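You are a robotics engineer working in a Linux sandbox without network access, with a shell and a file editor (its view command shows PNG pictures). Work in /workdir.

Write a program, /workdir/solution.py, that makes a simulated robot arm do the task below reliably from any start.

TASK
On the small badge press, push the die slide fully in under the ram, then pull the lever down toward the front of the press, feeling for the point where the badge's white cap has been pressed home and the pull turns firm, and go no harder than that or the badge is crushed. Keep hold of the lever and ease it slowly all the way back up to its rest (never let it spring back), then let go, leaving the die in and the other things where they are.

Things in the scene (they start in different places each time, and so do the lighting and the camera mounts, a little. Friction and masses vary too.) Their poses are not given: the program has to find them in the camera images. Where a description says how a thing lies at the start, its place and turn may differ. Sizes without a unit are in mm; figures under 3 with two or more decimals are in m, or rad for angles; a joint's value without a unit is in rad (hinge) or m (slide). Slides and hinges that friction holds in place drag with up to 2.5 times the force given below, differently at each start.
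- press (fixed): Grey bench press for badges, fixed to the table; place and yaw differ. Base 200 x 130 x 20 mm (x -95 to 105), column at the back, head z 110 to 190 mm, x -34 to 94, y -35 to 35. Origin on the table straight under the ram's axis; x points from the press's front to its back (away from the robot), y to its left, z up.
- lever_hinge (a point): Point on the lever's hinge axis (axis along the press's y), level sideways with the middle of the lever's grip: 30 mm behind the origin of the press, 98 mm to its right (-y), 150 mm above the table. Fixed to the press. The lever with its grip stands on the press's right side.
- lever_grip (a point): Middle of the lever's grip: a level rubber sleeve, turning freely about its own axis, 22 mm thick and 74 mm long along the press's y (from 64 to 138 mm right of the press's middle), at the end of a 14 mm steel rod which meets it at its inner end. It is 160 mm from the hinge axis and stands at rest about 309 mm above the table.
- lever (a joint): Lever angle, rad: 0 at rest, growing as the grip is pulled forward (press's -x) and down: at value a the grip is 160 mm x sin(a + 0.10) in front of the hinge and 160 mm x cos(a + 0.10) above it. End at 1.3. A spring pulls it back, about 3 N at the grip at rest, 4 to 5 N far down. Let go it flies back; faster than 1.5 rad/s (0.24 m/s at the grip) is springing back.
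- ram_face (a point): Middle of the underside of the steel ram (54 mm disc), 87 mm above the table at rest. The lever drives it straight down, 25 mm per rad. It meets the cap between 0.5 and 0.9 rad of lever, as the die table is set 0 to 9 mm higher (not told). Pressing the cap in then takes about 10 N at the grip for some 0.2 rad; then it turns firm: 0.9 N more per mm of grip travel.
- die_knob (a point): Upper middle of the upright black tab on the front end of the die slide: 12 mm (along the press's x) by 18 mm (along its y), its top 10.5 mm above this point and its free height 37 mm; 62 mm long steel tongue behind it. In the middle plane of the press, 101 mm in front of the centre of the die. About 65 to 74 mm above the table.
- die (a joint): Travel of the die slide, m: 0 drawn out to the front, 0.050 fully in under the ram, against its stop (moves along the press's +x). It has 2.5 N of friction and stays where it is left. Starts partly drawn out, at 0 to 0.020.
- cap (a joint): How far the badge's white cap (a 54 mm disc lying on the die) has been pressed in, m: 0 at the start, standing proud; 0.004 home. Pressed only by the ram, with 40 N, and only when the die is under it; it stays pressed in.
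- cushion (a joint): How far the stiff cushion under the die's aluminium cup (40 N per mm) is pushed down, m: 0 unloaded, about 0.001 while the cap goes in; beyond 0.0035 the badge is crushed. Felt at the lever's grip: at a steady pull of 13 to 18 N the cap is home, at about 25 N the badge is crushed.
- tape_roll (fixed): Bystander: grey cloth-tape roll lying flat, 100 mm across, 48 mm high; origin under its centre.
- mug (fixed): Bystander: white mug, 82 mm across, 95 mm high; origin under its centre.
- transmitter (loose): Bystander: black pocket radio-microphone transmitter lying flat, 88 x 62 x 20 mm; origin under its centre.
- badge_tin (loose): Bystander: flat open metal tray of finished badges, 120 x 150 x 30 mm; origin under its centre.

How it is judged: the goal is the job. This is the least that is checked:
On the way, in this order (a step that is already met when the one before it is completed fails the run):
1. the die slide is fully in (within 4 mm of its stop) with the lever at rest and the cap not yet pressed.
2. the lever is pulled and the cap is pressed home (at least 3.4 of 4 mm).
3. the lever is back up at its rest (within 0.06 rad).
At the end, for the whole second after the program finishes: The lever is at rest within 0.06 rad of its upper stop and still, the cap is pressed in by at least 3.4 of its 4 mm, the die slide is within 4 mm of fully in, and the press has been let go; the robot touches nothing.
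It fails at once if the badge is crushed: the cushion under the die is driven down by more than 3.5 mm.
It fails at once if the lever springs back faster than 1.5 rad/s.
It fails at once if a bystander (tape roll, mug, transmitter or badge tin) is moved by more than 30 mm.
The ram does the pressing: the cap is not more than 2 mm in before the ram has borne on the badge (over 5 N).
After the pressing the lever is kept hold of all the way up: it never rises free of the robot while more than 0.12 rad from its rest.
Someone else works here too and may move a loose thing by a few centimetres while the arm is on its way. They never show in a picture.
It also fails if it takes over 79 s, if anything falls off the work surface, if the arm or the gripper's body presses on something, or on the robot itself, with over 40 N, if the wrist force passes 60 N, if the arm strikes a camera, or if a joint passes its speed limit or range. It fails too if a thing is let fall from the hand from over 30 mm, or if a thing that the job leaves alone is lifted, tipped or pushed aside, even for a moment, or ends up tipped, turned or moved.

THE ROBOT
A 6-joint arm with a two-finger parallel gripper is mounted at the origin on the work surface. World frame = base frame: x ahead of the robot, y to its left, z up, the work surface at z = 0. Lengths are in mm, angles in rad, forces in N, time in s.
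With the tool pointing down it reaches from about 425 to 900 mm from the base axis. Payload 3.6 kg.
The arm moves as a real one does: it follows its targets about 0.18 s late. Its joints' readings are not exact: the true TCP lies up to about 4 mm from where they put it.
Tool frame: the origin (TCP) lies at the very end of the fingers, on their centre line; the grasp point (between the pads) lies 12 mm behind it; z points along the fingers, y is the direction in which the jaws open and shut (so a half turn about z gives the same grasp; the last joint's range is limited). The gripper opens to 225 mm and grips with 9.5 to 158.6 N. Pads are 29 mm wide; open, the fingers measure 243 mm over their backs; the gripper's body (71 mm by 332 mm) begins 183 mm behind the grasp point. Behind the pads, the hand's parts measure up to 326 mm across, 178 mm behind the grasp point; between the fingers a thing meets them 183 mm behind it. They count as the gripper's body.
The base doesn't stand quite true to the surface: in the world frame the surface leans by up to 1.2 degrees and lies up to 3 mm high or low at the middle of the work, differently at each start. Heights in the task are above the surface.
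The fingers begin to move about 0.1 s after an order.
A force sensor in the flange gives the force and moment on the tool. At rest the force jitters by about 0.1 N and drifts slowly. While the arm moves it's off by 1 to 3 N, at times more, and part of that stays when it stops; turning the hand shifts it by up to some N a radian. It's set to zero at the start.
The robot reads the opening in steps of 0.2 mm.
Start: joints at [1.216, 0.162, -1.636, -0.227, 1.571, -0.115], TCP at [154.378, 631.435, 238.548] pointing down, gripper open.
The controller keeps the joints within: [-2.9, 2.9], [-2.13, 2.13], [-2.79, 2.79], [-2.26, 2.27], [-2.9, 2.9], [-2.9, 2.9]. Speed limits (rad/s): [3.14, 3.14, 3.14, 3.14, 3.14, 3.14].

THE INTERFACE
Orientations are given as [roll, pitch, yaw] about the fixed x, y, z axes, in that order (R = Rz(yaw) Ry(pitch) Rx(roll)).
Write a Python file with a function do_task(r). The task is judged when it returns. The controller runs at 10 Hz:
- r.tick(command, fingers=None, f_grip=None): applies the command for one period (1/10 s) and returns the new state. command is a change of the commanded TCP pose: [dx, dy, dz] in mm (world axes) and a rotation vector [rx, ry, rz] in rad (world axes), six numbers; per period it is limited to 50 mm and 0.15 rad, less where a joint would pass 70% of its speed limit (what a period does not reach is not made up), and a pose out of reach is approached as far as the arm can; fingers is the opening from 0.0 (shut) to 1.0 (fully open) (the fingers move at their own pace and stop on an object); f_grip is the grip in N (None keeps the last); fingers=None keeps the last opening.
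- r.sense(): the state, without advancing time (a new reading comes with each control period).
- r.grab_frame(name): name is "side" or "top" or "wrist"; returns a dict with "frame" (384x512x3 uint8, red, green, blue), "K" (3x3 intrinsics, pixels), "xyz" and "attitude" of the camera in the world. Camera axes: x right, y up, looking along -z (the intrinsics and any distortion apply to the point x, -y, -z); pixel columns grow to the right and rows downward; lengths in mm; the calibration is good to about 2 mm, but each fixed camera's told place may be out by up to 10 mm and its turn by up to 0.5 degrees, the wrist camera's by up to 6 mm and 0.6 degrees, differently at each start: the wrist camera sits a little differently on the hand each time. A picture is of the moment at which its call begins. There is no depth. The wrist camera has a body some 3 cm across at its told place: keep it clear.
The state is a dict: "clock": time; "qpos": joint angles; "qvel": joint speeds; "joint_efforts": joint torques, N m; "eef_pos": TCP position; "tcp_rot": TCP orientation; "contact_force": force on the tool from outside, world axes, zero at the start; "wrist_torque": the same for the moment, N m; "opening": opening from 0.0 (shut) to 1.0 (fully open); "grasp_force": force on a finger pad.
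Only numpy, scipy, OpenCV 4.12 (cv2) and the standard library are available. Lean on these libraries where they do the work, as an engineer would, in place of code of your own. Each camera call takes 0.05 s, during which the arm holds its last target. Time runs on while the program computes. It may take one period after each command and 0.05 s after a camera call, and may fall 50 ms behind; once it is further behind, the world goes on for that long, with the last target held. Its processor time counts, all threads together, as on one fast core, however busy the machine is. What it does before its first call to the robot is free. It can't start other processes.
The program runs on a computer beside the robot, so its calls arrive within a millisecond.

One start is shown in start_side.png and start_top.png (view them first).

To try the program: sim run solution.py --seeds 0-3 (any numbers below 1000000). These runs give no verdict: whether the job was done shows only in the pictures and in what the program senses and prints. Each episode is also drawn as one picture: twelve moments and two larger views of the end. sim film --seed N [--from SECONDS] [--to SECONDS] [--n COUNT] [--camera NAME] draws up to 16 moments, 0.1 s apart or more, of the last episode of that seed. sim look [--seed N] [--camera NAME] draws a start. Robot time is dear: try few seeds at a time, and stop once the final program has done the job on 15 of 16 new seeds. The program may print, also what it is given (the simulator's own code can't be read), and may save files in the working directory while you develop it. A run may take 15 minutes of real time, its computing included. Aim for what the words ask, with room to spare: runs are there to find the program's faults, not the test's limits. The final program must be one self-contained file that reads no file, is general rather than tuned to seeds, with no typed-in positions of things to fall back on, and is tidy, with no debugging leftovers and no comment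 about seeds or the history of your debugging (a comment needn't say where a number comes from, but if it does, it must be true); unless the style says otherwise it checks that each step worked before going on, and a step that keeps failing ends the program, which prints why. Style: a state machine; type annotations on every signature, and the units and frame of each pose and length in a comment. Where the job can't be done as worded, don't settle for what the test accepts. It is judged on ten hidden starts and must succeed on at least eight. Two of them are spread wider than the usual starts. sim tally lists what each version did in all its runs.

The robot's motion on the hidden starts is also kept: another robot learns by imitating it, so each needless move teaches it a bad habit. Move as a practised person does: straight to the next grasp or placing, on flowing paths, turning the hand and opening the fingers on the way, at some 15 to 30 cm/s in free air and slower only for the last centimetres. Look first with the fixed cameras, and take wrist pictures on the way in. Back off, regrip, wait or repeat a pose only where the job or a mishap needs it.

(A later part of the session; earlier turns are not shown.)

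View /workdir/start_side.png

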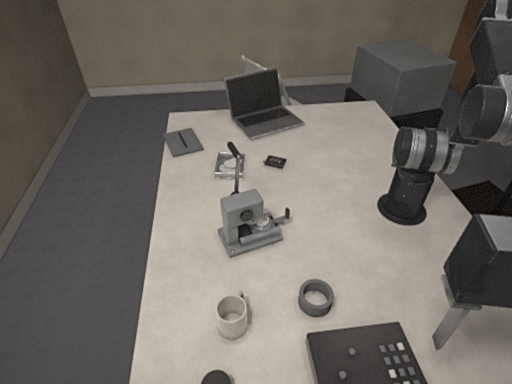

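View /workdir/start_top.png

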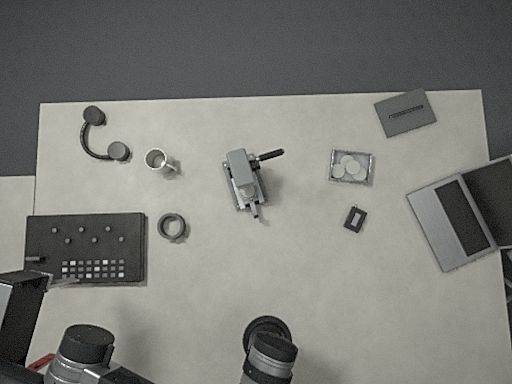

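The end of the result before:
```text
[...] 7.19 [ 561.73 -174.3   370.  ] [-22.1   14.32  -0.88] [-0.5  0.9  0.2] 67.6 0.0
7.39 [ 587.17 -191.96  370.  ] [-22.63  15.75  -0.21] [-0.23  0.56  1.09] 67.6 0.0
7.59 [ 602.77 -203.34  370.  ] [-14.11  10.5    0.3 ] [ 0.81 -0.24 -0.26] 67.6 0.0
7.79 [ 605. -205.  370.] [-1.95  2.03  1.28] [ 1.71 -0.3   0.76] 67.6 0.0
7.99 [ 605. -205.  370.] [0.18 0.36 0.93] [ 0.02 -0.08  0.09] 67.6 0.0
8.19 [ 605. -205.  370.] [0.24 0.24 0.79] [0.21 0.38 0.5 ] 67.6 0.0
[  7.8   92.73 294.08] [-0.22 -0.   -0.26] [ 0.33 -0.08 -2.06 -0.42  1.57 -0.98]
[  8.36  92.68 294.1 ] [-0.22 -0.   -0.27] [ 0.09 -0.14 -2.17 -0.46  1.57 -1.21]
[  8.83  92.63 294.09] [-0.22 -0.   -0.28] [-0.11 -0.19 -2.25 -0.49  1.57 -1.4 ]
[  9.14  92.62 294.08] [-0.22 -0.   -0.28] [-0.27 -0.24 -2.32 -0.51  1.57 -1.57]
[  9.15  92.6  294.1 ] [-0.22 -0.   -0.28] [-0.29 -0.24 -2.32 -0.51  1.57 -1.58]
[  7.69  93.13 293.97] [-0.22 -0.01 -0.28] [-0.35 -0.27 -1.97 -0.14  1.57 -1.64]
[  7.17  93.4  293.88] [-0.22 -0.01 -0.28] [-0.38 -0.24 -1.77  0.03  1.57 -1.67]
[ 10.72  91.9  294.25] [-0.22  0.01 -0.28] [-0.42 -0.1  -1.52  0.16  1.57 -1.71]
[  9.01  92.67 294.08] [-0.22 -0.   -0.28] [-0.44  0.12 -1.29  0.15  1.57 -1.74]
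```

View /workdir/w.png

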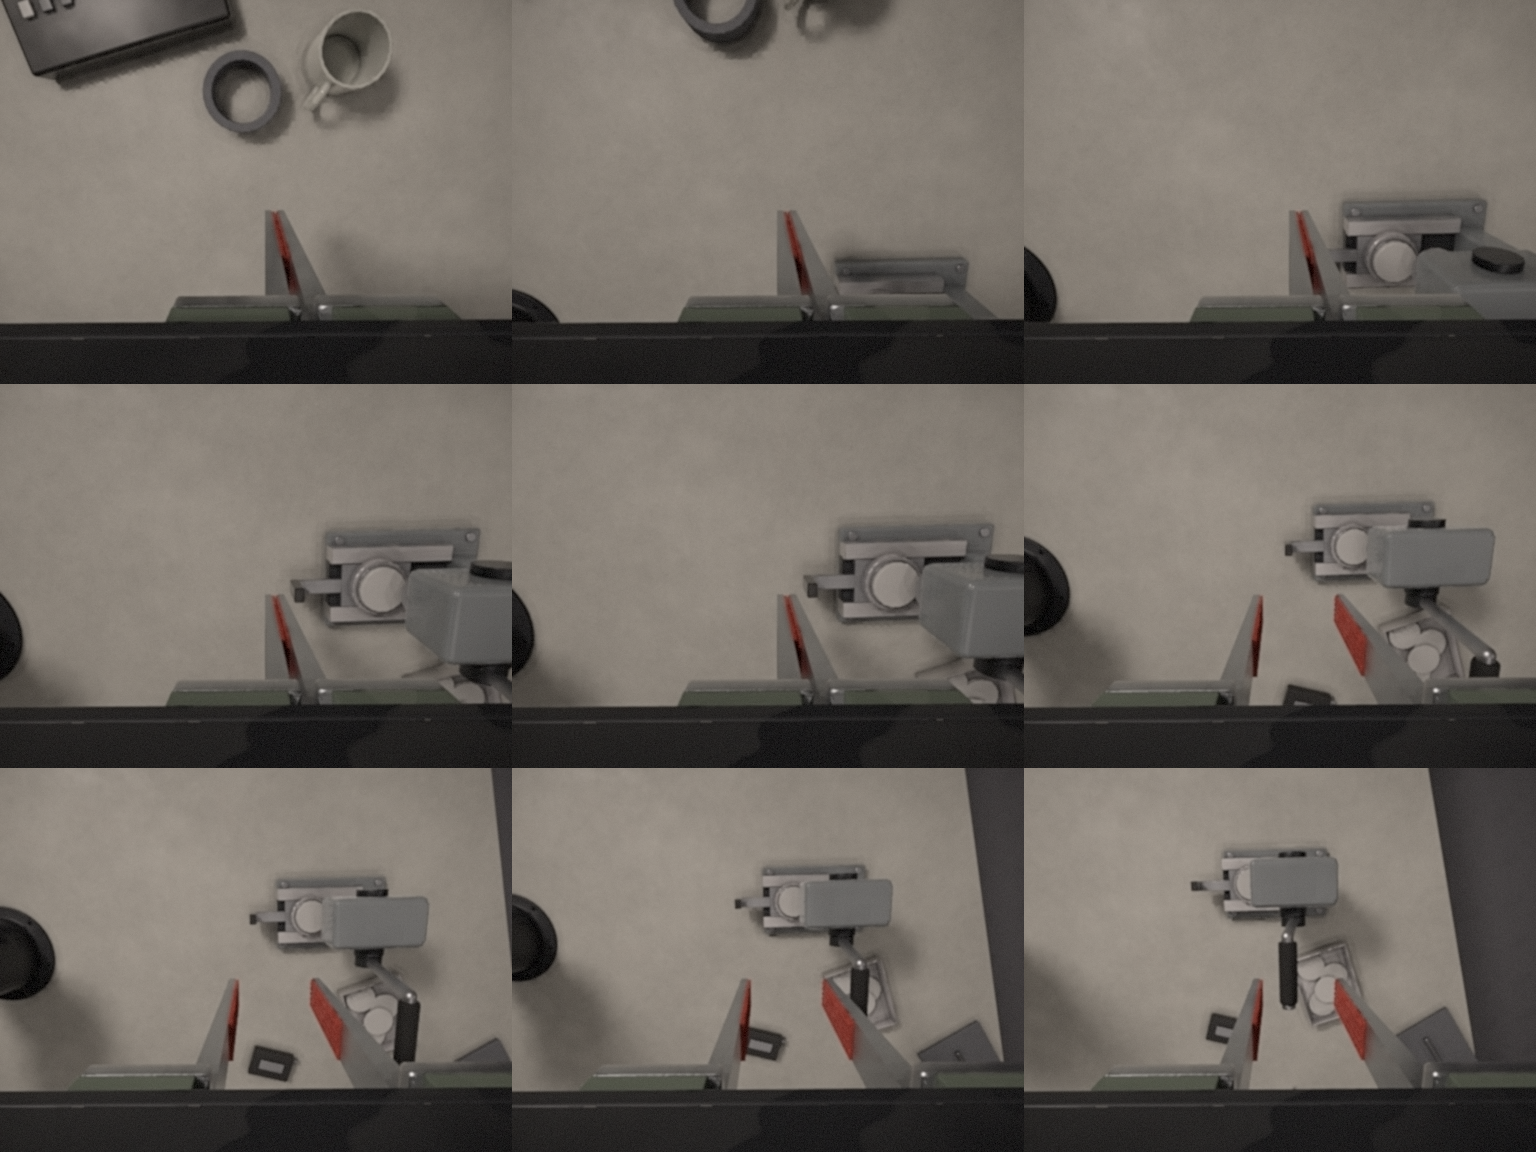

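```bash
cd /workdir; cat > v3.py <<'E'
import pickle,cv2,numpy as np
d=pickle.load(open('e/p0.pkl','rb'));e=pickle.load(open('e/p1.pkl','rb'))
z=lambda f,x,y:cv2.resize(cv2.convertScaleAbs(f['frame'][y:y+190,x:x+260,::-1],alpha=1.5),None,fx=3.6,fy=3.6,interpolation=cv2.INTER_CUBIC)
cv2.imwrite('z.png',np.vstack([np.hstack([z(d['w'][4][0],250,120),z(e['w'][4][0],250,120)]),np.hstack([z(d['w'][5][0],250,110),z(e['w'][8][0],140,70)])]))
E
python3 v3.py
```

View /workdir/z.png

View /workdir/pics/film_14_0.png

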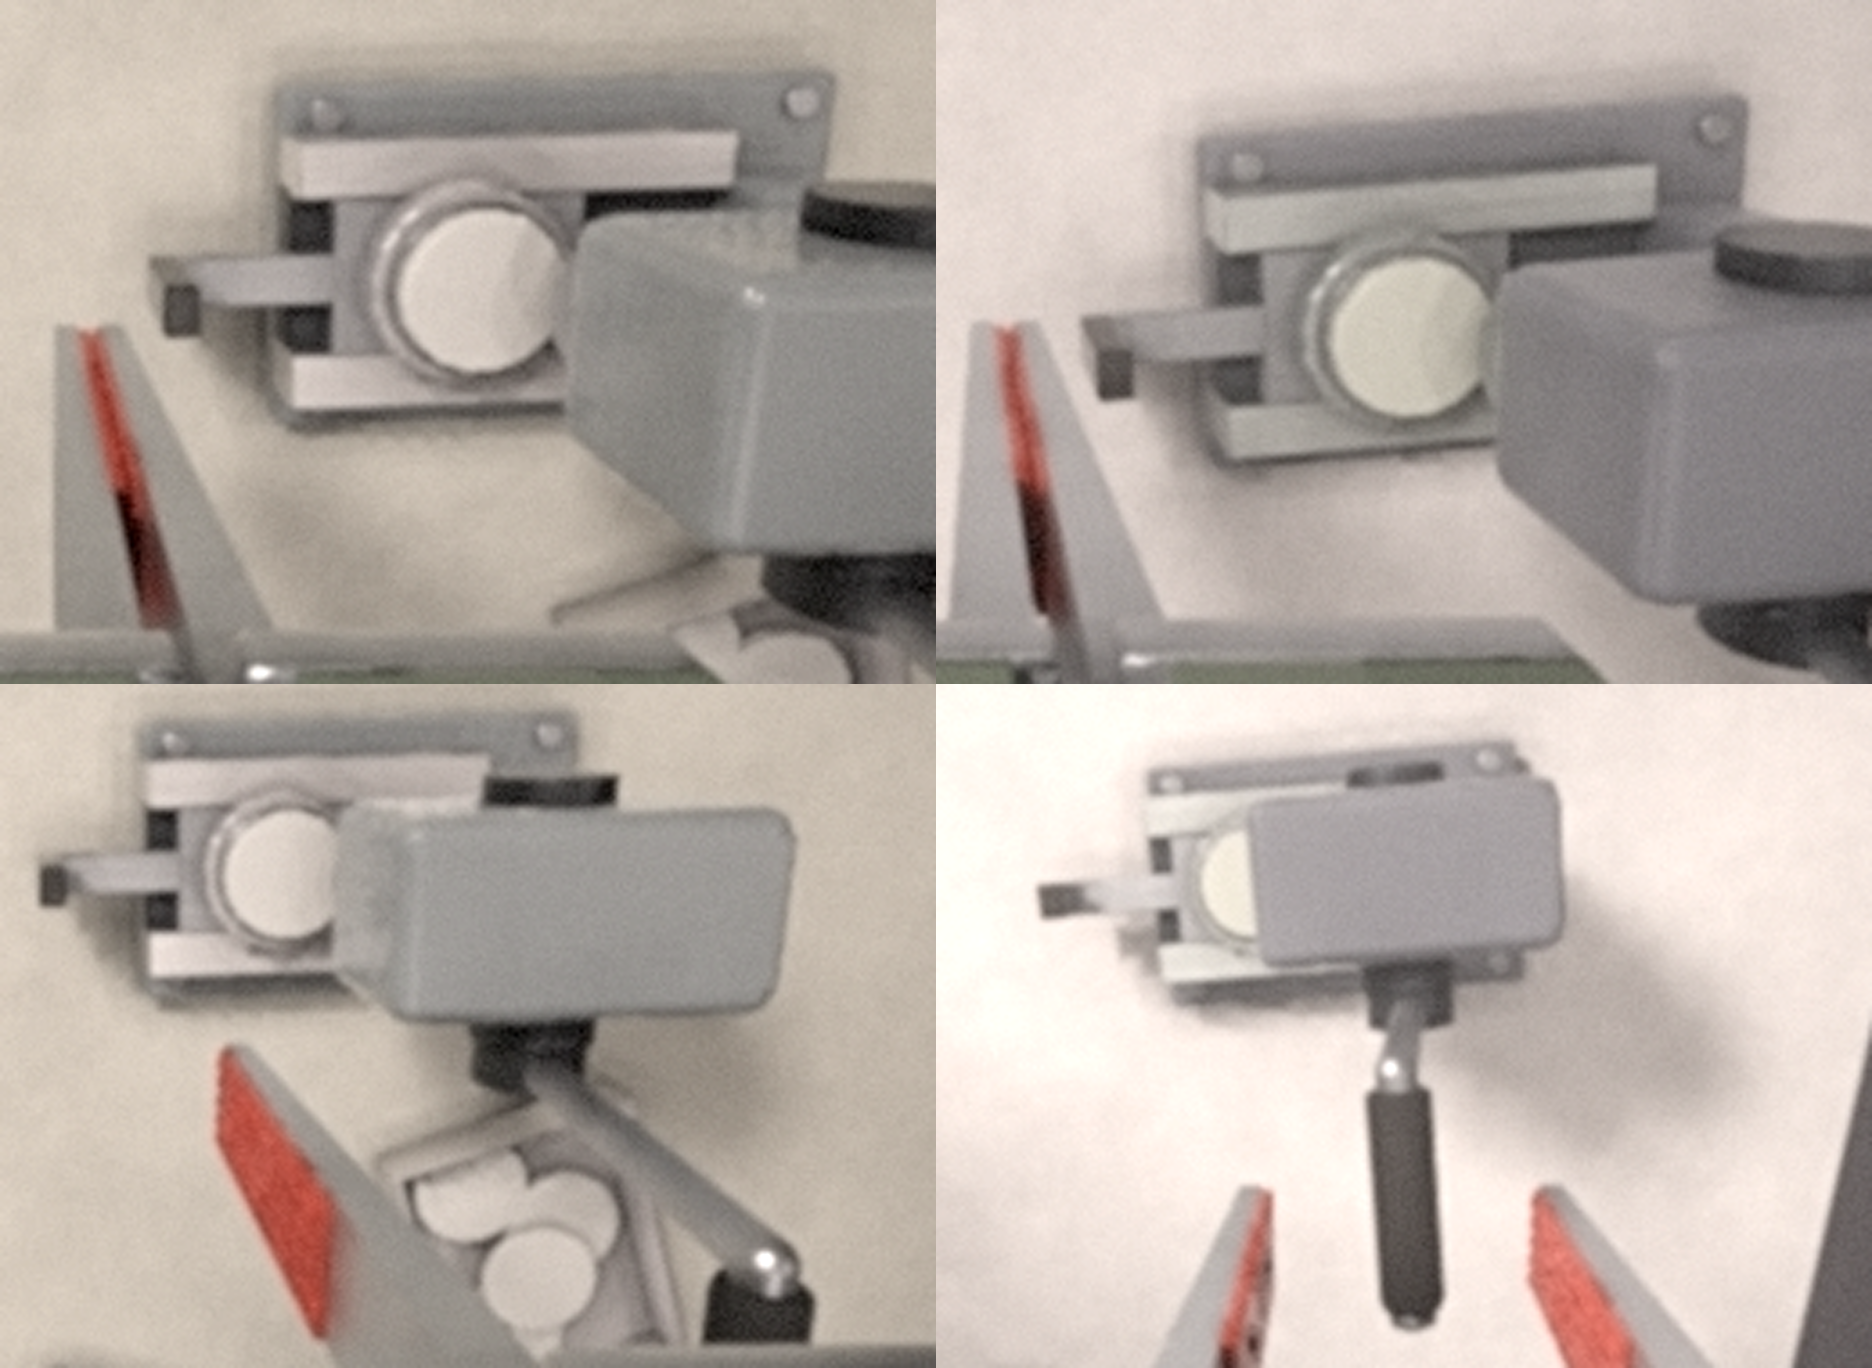

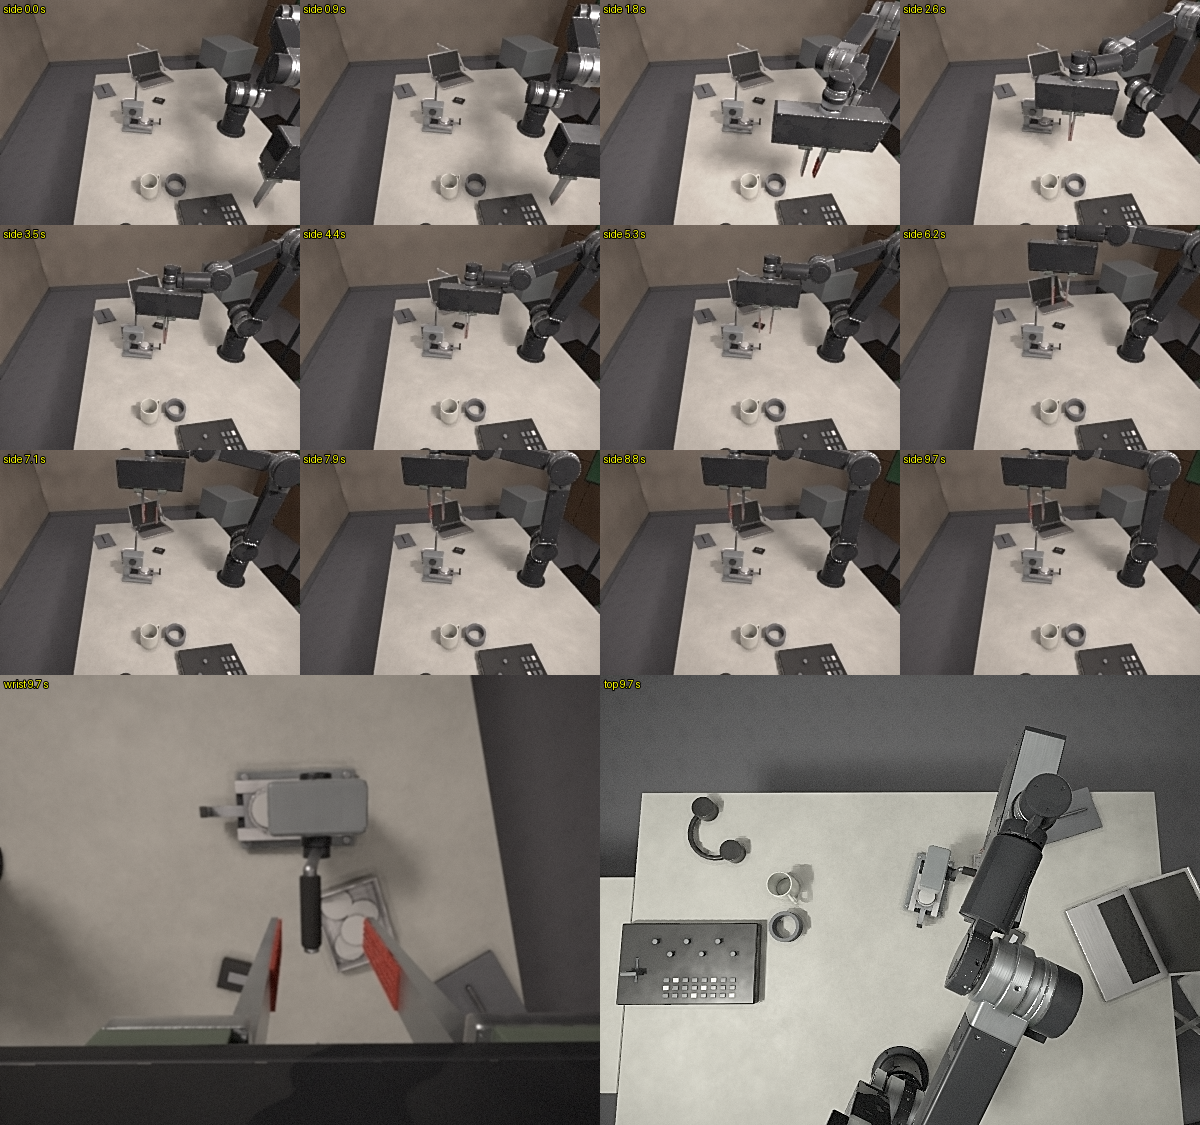

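```bash
cd /workdir; cat > part_vis.py <<'E'
"""Press a badge: push the die in, pull the lever until it turns firm, ease it back, let go.

Units: mm, rad, N, s; pixels where named so. Frames: "world" is the robot's base frame;
"press" has its origin on the table under the ram, x to the back, y to the left, z up.
"""
from __future__ import annotations

from dataclasses import dataclass
from enum import Enum, auto
from itertools import product
from typing import Any, Callable

import cv2
import numpy as np
from scipy.interpolate import BSpline
from scipy.spatial.transform import Rotation

Array = np.ndarray
Picture = dict[str, Any]  # as given by grab_frame; camera pose in the world (mm, rad)
Reading = dict[str, Any]  # as given by tick and sense; world frame (mm, rad, N)

# ---- The press (press frame, mm and rad) ----
HINGE = np.array([30.0, -101.0, 150.0])  # on the hinge axis, level with the sleeve's middle
LEVER_LENGTH = 160.0
LEVER_LEAN = 0.10       # forward lean of the lever at rest
GRIP_DIAMETER = 22.0
DIE_TRAVEL = 50.0
TAB_FRONT = -157.0      # x of the tab's front face with the die drawn fully out
TAB_TOP = 75.5          # z of the tab's top with the die table at its lowest


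class StepFailed(Exception):
    """A step did not have its effect; the message says why."""


def radial(angle: float) -> Array:
    """Unit vector from hinge to grip (press frame) at a lever angle (rad)."""
    return np.array([-np.sin(angle + LEVER_LEAN), 0.0, np.cos(angle + LEVER_LEAN)])


def tangent(angle: float) -> Array:
    """Unit vector along which the grip is pulled (press frame) at a lever angle (rad)."""
    return radial(angle + np.pi / 2)


GRIP = HINGE + LEVER_LENGTH * radial(0.0)  # middle of the sleeve at rest (press frame, mm)


# =============================== Seeing ===============================

@dataclass(frozen=True)
class Box:
    """A part of the press that looks darker than what lies behind it (press frame, mm)."""
    low: tuple[float, float, float]
    high: tuple[float, float, float]
    rounding: float        # radius of its edges
    spacing: float         # distance between the points sampled along its outline
    on_die: bool = False   # moves with the die slide


BASE = Box((-95, -65, 0), (105, 65, 20), 2, 10)
HEAD = Box((-34, -35, 110), (94, 35, 190), 7, 8)
SLEEVE = Box((GRIP[0] - 11, -138, GRIP[2] - 11), (GRIP[0] + 11, -64, GRIP[2] + 11), 10, 4)
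TAB = Box((TAB_FRONT, -9, TAB_TOP - 37), (TAB_FRONT + 12, 9, TAB_TOP), 1, 3, True)
COLUMN = Box((55, -35, 20), (94, 35, 110), 0, 0)
RAILS = Box((-92, -48, 20), (58, 48, 45), 0, 0)
CAP_CENTRE = np.array([-DIE_TRAVEL, 0.0, 65.0])  # die drawn out, die table at its lowest
CAP_RADIUS = 27.0
HAND_ROW = 292          # wrist pictures show the hand itself below this pixel row


def box_outline(box: Box, eye: Array) -> tuple[Array, Array]:
    """Silhouette points (mm) and their outward normals seen from `eye` (mm); press frame."""
    ends = np.array([box.low, box.high]) + box.rounding * np.array([[1], [-1]])
    points, normals = [np.empty((0, 3))], [np.empty((0, 3))]
    for axis, i, j in product(range(3), (0, 1), (0, 1)):
        a, b = (axis + 1) % 3, (axis + 2) % 3
        count = int((ends[1, axis] - ends[0, axis]) / box.spacing)
        edge = np.empty((count, 3))
        edge[:, axis] = np.linspace(*ends[:, axis], 2 * count + 1)[1::2]
        edge[:, a], edge[:, b] = ends[i, a], ends[j, b]
        normal = np.zeros(3)
        normal[a], normal[b] = eye[b] - ends[j, b], ends[i, a] - eye[a]
        normal *= np.sign(normal[a]) * (2 * i - 1) / np.linalg.norm(normal)
        if normal[b] * (2 * j - 1) > 0:
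            points.append(edge + box.rounding * normal)
            normals.append(np.tile(normal, (count, 1)))
    return np.vstack(points), np.vstack(normals)


def hidden(points: Array, eye: Array, low: Array, high: Array) -> Array:
    """Which points are seen from `eye` through the box low..high (all mm, one frame)."""
    rays = points - eye + 1e-9
    t = np.stack([(np.asarray(low) - eye) / rays, (np.asarray(high) - eye) / rays])
    return t.min(0).max(1) < np.minimum(t.max(0).min(1), 1.0)


def project(points: Array, picture: Picture, mount: Array) -> Array:
    """Pixels of world points (mm); `mount` corrects the camera in its own axes (mm, rad)."""
    turn = Rotation.from_euler("xyz", picture["attitude"]).as_matrix()
    seen = ((points - picture["xyz"]) @ turn - mount[:3]) @ cv2.Rodrigues(mount[3:])[0]
    k = np.asarray(picture["K"])
    return seen[..., :2] / seen[..., 2:] * [-k[0, 0], k[1, 1]] + k[:2, 2]


def log_grey(picture: Picture) -> Array:
    """Log brightness, in which an edge's contrast depends little on the lighting."""
    grey = cv2.cvtColor(picture["frame"], cv2.COLOR_RGB2GRAY).astype(np.float32)
    return np.log(cv2.GaussianBlur(grey, (0, 0), 0.7) + 15)


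def sample(image: Array, pixels: Array) -> Array:
    """Interpolated image values at an (n, m, 2) array of pixels."""
    return cv2.remap(image, pixels.astype(np.float32), None, cv2.INTER_LINEAR,
                     borderMode=cv2.BORDER_REPLICATE)


def contrast(image: Array, pixels: Array, normals: Array) -> Array:
    """Rise of the image along unit normals (n, 2) at pixels (n, m, 2)."""
    return sample(image, pixels + normals[:, None]) - sample(image, pixels - normals[:, None])


class Press:
    """Kalman estimate of the press and of the camera mounts, from the press's outlines.

    State: origin (world, mm) 0:3; roll, pitch, yaw (world, rad) 3:6; die travel (mm) 6;
    rise of the die table (mm) 7; then a correction (mm, rad) for each camera's mount.
    """
    MOUNTS = {"top": slice(8, 14), "side": slice(14, 20), "wrist": slice(20, 26)}
    EDGE_NOISE = 1.5     # pixels
    EDGE_CONTRAST = 0.06  # least step in log brightness that counts as an edge

    def __init__(self, grip: Array, yaw: float) -> None:
        """Start from the sleeve's middle (world x and y, mm) and the press's yaw (rad)."""
        origin = grip - Rotation.from_euler("z", yaw).apply(GRIP)[:2]
        self.state = np.r_[origin, 0, 0, 0, yaw, 10, 4.5, np.zeros(18)]
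        fixed, wrist = [5] * 3 + [0.005] * 3, [3] * 3 + [0.006] * 3
        self.spread = np.r_[40, 40, 3, 0.01, 0.01, 0.2, 8, 3, fixed, fixed, wrist]
        self.information = np.diag(self.spread ** -2.0)

    @property
    def axes(self) -> Array:
        """Rotation matrix from the press frame to the world."""
        return Rotation.from_euler("xyz", self.state[3:6]).as_matrix()

    @property
    def die_shift(self) -> Array:
        """Offset of the die from drawn out and lowest (press frame, mm)."""
        return np.array([self.state[6], 0.0, self.state[7]])

    def to_world(self, points: Array) -> Array:
        """Press frame to world (mm)."""
        return np.asarray(points) @ self.axes.T + self.state[:3]

    def to_press(self, points: Array) -> Array:
        """World to press frame (mm)."""
        return (np.asarray(points) - self.state[:3]) @ self.axes

    def pixels(self, points: Array, on_die: Array, camera: str, picture: Picture) -> Array:
        """Pixels of model points (press frame, mm), some of which ride on the die."""
        world = self.to_world(points + on_die[:, None] * self.die_shift)
        return project(world, picture, self.state[self.MOUNTS[camera]])

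    def outline(self, camera: str, picture: Picture,
                hand: Reading | None = None) -> tuple[Array, Array, Array]:
        """Visible outline: points (press frame, mm), die flags, dark-to-light image normals."""
        eye = self.to_press(picture["xyz"])
        turn = np.linspace(0, 2 * np.pi, 36, endpoint=False)
        ring = np.c_[np.cos(turn), np.sin(turn), np.zeros_like(turn)]
        parts = [(None, True, CAP_CENTRE + CAP_RADIUS * ring, -ring)]
        parts += [(box, box.on_die, *box_outline(box, eye - box.on_die * self.die_shift))
                  for box in (BASE, HEAD, SLEEVE, TAB)]
        rows = []
        for box, on_die, points, normals in parts:
            placed = points + on_die * self.die_shift
            shown = np.ones(len(points), bool)
            for other in (HEAD, COLUMN, RAILS, SLEEVE):
                if other is not box:
                    shown &= ~hidden(placed, eye, other.low, other.high)
            rows.append(np.c_[points, normals, np.full(len(points), on_die)][shown])
        points, normals, on_die = np.hsplit(np.vstack(rows), [3, 6])
        on_die = on_die[:, 0]
        pixels = self.pixels(points, on_die, camera, picture)
        across = self.pixels(points + normals, on_die, camera, picture) - pixels
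        shown = np.all((pixels > 4) & (pixels < np.array(picture["frame"].shape[1::-1]) - 4), axis=1)
        if hand is not None:
            shown &= pixels[:, 1] < HAND_ROW
            shown &= ~behind_fingers(self.to_world(points + on_die[:, None] * self.die_shift),
                                     picture["xyz"], hand)
        across /= np.linalg.norm(across, axis=1, keepdims=True)
        return points[shown], on_die[shown], across[shown]

    def update(self, misfit: Callable[[], Array], prior: Array) -> Array:
        """One Gauss-Newton step on weighted misfits and the prior; gives the new information."""
        state, residual = self.state, misfit()
        jacobian = np.empty((len(residual), len(state)))
        for i, nudge in enumerate(np.diag(self.spread * 1e-3)):
            self.state = state + nudge
            jacobian[:, i] = (misfit() - residual) / nudge[i]
        information = self.information + jacobian.T @ jacobian
        self.state = state - np.linalg.solve(
            information, jacobian.T @ residual + self.information @ (state - prior))
        return information

    def look(self, camera: str, picture: Picture, search: int,
             hand: Reading | None = None) -> float:
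        """Fit the outline, up to `search` pixels off; gives the share of it that was found.

        A picture in which too little is found leaves the estimate as it was.
        """
        image, prior = log_grey(picture), self.state
        points, on_die, normals = self.outline(camera, picture, hand)
        if len(points) < 40:
            return 0.0
        shift, _ = best_shift(image, self.pixels(points, on_die, camera, picture), normals, search)
        for reach in (4.0, 3.0, 2.0, 1.5):
            steps = np.arange(-reach, reach + 0.1, 0.25)
            start = self.pixels(points, on_die, camera, picture) + shift
            rise = contrast(image, start[:, None] + steps[:, None] * normals[:, None], normals)
            offset = steps[(rise * np.exp(-0.3 * (steps / reach) ** 2)).argmax(1)]
            found = (rise.max(1) > self.EDGE_CONTRAST) & (abs(offset) < reach)
            weight = found / np.hypot(1, 2 * offset / reach) / self.EDGE_NOISE
            edge, shift = start + offset[:, None] * normals, 0.0
            information = self.update(lambda: weight * np.sum(
                (self.pixels(points, on_die, camera, picture) - edge) * normals, axis=1), prior)
        if found.mean() < MIN_OUTLINE:
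            self.state = prior
        else:
            self.information = information
        return float(found.mean())


MIN_OUTLINE = 0.5  # share of the outline that a picture must show to be believed


def behind_fingers(points: Array, eye: Array, hand: Reading) -> Array:
    """Which world points (mm) the fingers hide from the wrist camera at `eye` (world, mm)."""
    turn = Rotation.from_euler("xyz", hand["tcp_rot"]).as_matrix()
    points, eye = (points - hand["eef_pos"]) @ turn, (eye - hand["eef_pos"]) @ turn
    gap = hand["opening"] * 225.0 / 2
    return (hidden(points, eye, (-20, gap - 6, -200), (20, gap + 18, 4))
            | hidden(points, eye, (-20, -gap - 18, -200), (20, -gap + 6, 4)))


def best_shift(image: Array, pixels: Array, normals: Array, search: int) -> tuple[Array, float]:
    """The shift (pixels) that lays an outline best on the image's edges, and its score."""
    shifts = np.mgrid[-search:search + 1, -search:search + 1].reshape(2, -1).T
    score = np.clip(contrast(image, pixels[:, None] + shifts, normals), -0.05, 0.25).mean(0)
    return shifts[score.argmax()], float(score.max())


def sleeve_candidates(top: Picture, count: int = 4) -> list[tuple[Array, float]]:
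    """Dark bars of the sleeve's size at its height: (world x and y in mm, press yaw in rad)."""
    cell = 4.0
    x, y = np.meshgrid(np.arange(350, 1000, cell), np.arange(-650, 550, cell))
    plane = np.dstack([x, y, np.full_like(x, GRIP[2])])
    image = sample(log_grey(top), project(plane, top, np.zeros(6)))
    dx, dy = np.meshgrid(*[np.arange(-14, 15) * cell] * 2)
    yaws, scores = np.radians(np.arange(-80, 81, 10)), []
    for yaw in yaws:
        u, v = dx * np.cos(yaw) + dy * np.sin(yaw), dy * np.cos(yaw) - dx * np.sin(yaw)
        bar, *around = [cv2.filter2D(image, -1, (mask / mask.sum()).astype(np.float32)) for mask in (
            (abs(v) < 35) & (abs(u) < 8), (abs(v) < 35) & (abs(u - 19) < 5),
            (abs(v) < 35) & (abs(u + 19) < 5), (abs(v + 50) < 6) & (abs(u) < 12))]
        scores.append(np.min(around, axis=0) - bar)
    best, best_yaw, found = np.max(scores, axis=0), yaws[np.argmax(scores, axis=0)], []
    for _ in range(count):
        column, row = cv2.minMaxLoc(best)[3]
        found.append((plane[row, column, :2], float(best_yaw[row, column])))
        cv2.circle(best, (column, row), 10, float(best.min()), -1)
    return found


def find_press(top: Picture, side: Picture) -> Press:
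    """Locate the press in the two fixed cameras' pictures."""
    image = log_grey(top)

    def match(press: Press) -> float:
        points, on_die, normals = press.outline("top", top)
        if len(points) < 40:
            return 0.0
        return best_shift(image, press.pixels(points, on_die, "top", top), normals, 3)[1]

    press = max((Press(grip, yaw + turn) for grip, yaw in sleeve_candidates(top)
                 for turn in np.radians([-10, -5, 0, 5, 10])), key=match)
    shares = press.look("top", top, 3), press.look("side", side, 10)
    press.shares = shares
    if min(shares) < MIN_OUTLINE:
        raise StepFailed(f"the press's outline is not in both fixed pictures (shares {shares})")
    return press
E
cat > t1.py <<'E'
from part_vis import *
import pickle,time,sys
np.set_printoptions(precision=1,suppress=True,linewidth=200)
def ov(p,c,f,h=None,sz=150,Z=3.2):
    pts,od,n=p.outline(c,f,h);px=p.pixels(pts,od,c,f)
    o=(px.mean(0)-sz/2).astype(int) if len(px) else np.zeros(2)
    im=cv2.warpAffine(f['frame'][...,::-1].copy(),np.array([[Z,0,-o[0]*Z],[0,Z,-o[1]*Z]]),(int(sz*Z),)*2,flags=cv2.INTER_CUBIC)
    for q in (px-o)*Z: cv2.circle(im,tuple(np.round(q).astype(int).tolist()),1,(0,0,255),-1)
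    return im
def show(p): return f"{p.state[:3]} {np.degrees(p.state[3:6])} {p.state[6:8]} grip {p.to_world(GRIP)} tab {p.to_world(np.array([-157,0,75.5])+p.die_shift)} w {p.state[20:23]} {np.degrees(p.state[23:])}"
if __name__=='__main__':
    ims=[]
    for k in range(12):
        d=pickle.load(open(f'd/p{k}.pkl','rb'));t=time.process_time();p=find_press(d['top'],d['side']);print(k,show(p),np.round(p.shares,2)*100,round(time.process_time()-t,2))
        ims+=[ov(p,c,d[c],sz=120,Z=2.7) for c in('top','side')]
    cv2.imwrite('z.png',np.vstack([np.hstack(ims[i:i+6]) for i in range(0,24,6)]))
    ims=[]
    for k in range(2):
        d=pickle.load(open(f'e/p{k}.pkl','rb'));p=find_press(d['top'],d['side']);print(show(p))
        for i in (2,3,4,5,6,7,8):
            f,s=d['w'][i];t=time.process_time();sh=p.look('wrist',f,14,s);print(i,show(p),round(sh,2),round(time.process_time()-t,3))
            if i in(2,3,5,8):ims.append(ov(p,'wrist',f,s,240,2.1))
    cv2.imwrite('w.png',np.vstack([np.hstack(ims[i:i+4]) for i in range(0,8,4)]))
E
OMP_NUM_THREADS=1 python3 t1.py
```

View /workdir/z.png

View /workdir/w.png

```text
0 [620.3  10.8  -1.7] [ 0.2  0.5 12.2] [10.1  4.6] grip [658.5 -85.4 307. ] tab [477.5 -20.4  79.8] w [0. 0. 0.] [0. 0. 0.] [82. 94.] 0.33
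1 [615.5 -98.3  -0.8] [  0.2   0.1 -15.4] [8.2 3. ] grip [ 602.3 -200.6  308. ] tab [472.1 -59.1  77.8] w [0. 0. 0.] [0. 0. 0.] [82. 82.] 0.27
2 [622.2  21.7  -1.3] [ 0.4 -0.3  4.3] [5.9 1.1] grip [642.5 -80.3 307.2] tab [471.2   9.8  74.6] w [0. 0. 0.] [0. 0. 0.] [82. 94.] 0.27
3 [665.1 -63.2  -0.5] [  0.1  -0.3 -19.4] [14.3  2.6] grip [ 643.  -163.3  308.5] tab [530.1 -15.8  76.8] w [0. 0. 0.] [0. 0. 0.] [82. 85.] 0.27
4 [640.8   5.6  -1.2] [ -0.1   0.1 -22. ] [1.4 1.8] grip [616.9 -93.1 308.1] tab [496.7  64.   76.5] w [0. 0. 0.] [0. 0. 0.] [87. 89.] 0.27
5 [586.8  35.9  -1.8] [-0.2  0.2 -7.8] [15.1  3.9] grip [588.3 -65.2 307.7] tab [446.5  55.3  78.1] w [0. 0. 0.] [0. 0. 0.] [79. 96.] 0.27
6 [581.8 -16.9  -0.6] [ 0.   0.2 11.4] [10.8  3.1] grip [ 616.4 -113.1  308.6] tab [438.7 -45.7  78.5] w [0. 0. 0.] [0. 0. 0.] [85. 95.] 0.27
7 [682.4  60.6  -0.7] [0.  0.2 2.9] [2.4 4.4] grip [702.9 -39.6 308.4] tab [528.3  52.7  79.8] w [0. 0. 0.] [0. 0. 0.] [87. 89.] 0.27
8 [648.2  94.5  -0.7] [  0.2  -0.2 -21.5] [15.4  1. ] grip [622.6  -5.1 308.2] tab [516.  146.3  75.2] w [0. 0. 0.] [0. 0. 0.] [92. 85.] 0.26
9 [659.4  67.2  -1.9] [0.  0.5 2.5] [0.6 4.6] grip [680.6 -33.2 307.1] tab [503.9  60.2  79.6] w [0. 0. 0.] [0. 0. 0.] [78. 94.] 0.29
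10 [592.6  72.   -1.4] [0.2 0.6 0.2] [7.  4.4] grip [610.4 -30.2 307.2] tab [443.5  71.1  80.1] w [0. 0. 0.] [0. 0. 0.] [81. 93.] 0.28
11 [610.9 -29.8  -1. ] [ -0.4  -0.5 -40.5] [18.2  1.1] grip [ 555.1 -112.5  308.9] tab [505.1  61.1  74.4] w [0. 0. 0.] [0. 0. 0.] [88. 90.] 0.26
[615.6 -98.7  -0.9] [  0.3   0.1 -15.4] [8.1 3. ] grip [ 602.2 -201.2  307.8] tab [472.  -59.5  77.8] w [0. 0. 0.] [0. 0. 0.]
2 [613.3 -99.4  -0.9] [  0.1   0.1 -15.2] [8.6 3.3] grip [ 600.7 -201.4  308. ] tab [470.1 -60.8  78.2] w [0.4 0.4 0.2] [ 0.1 -0.1 -0.1] 0.76 0.017
3 [613.8 -99.7  -1. ] [  0.2   0.1 -15. ] [8.5 3.8] grip [ 601.6 -202.2  307.8] tab [470.5 -61.5  78.7] w [0.1 0.5 0.1] [ 0.1 -0.2 -0.2] 0.7 0.02
4 [613.9 -99.9  -1. ] [  0.2   0.2 -15. ] [8.6 3.9] grip [ 602.1 -202.5  307.7] tab [470.7 -61.9  78.9] w [-0.1  0.5  0. ] [ 0.1 -0.3 -0.3] 0.73 0.022
5 [ 612.6 -100.5   -1. ] [  0.1   0.4 -14.9] [8.6 3.4] grip [ 602.  -203.   307.9] tab [469.7 -62.8  78.9] w [-0.1  0.7 -0.3] [-0.1 -0.2 -0.1] 0.74 0.022
6 [ 613.1 -100.4   -1. ] [  0.2   0.3 -14.9] [8.7 3.4] grip [ 601.9 -203.2  307.8] tab [470.1 -62.7  78.7] w [-0.1  0.7 -0.1] [-0.1 -0.2 -0.2] 0.76 0.023
7 [ 613.2 -100.4   -0.8] [  0.3   0.3 -14.9] [8.8 3.2] grip [ 601.7 -203.4  307.9] tab [470.2 -62.7  78.6] w [-0.1  0.7 -0.1] [-0.1 -0.2 -0.2] 0.73 0.023
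8 [ 613.2 -100.5   -0.4] [  0.2   0.2 -15. ] [8.9 3. ] grip [ 601.4 -203.2  308.3] tab [470.3 -62.7  78.7] w [-0.   0.8 -0.2] [-0.1 -0.2 -0.3] 0.83 0.022
[620.4  10.9  -1.7] [ 0.1  0.5 12.2] [10.   4.6] grip [658.4 -84.7 307.1] tab [477.5 -20.1  79.8] w [0. 0. 0.] [0. 0. 0.]
2 [620.1   6.6  -3.3] [ 0.   0.6 12.2] [10.6  5.3] grip [658.6 -88.7 305.6] tab [477.9 -24.3  79.1] w [0.2 0.7 2.4] [ 0.1 -0.1 -0.1] 0.82 0.016
3 [620.2   7.9  -3.5] [-0.   0.7 12.2] [10.5  5.7] grip [658.9 -86.8 305.6] tab [478.  -22.8  79.5] w [-0.8  0.9  2.5] [ 0.2 -0.2  0. ] 0.72 0.02
4 [620.2   8.   -3.5] [-0.1  0.7 12.3] [10.3  5.9] grip [658.9 -86.5 305.6] tab [477.8 -22.8  79.7] w [-1.   1.   2.4] [ 0.2 -0.3 -0. ] 0.77 0.019
5 [618.5   6.9  -3.5] [-0.2  0.9 12.4] [10.4  5.5] grip [658.3 -86.8 305.8] tab [476.5 -24.   79.8] w [-1.3  1.3  2.5] [-0.  -0.1  0.1] 0.77 0.023
6 [618.3   6.7  -3.4] [-0.1  1.  12.4] [10.4  5.1] grip [658.8 -87.1 305.8] tab [476.5 -24.2  79.8] w [-1.6  1.4  2.3] [-0.1 -0.1  0.1] 0.8 0.022
7 [618.5   6.7  -3.1] [-0.1  1.  12.3] [10.4  5. ] grip [658.8 -87.2 306. ] tab [476.6 -24.1  79.9] w [-1.5  1.5  2.3] [-0.1 -0.1  0.1] 0.76 0.023
8 [618.5   6.6  -3. ] [-0.1  1.  12.2] [10.4  5. ] grip [658.6 -87.4 306.2] tab [476.6 -24.   79.9] w [-1.3  1.9  2.3] [-0.1 -0.1 -0. ] 0.85 0.019
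```

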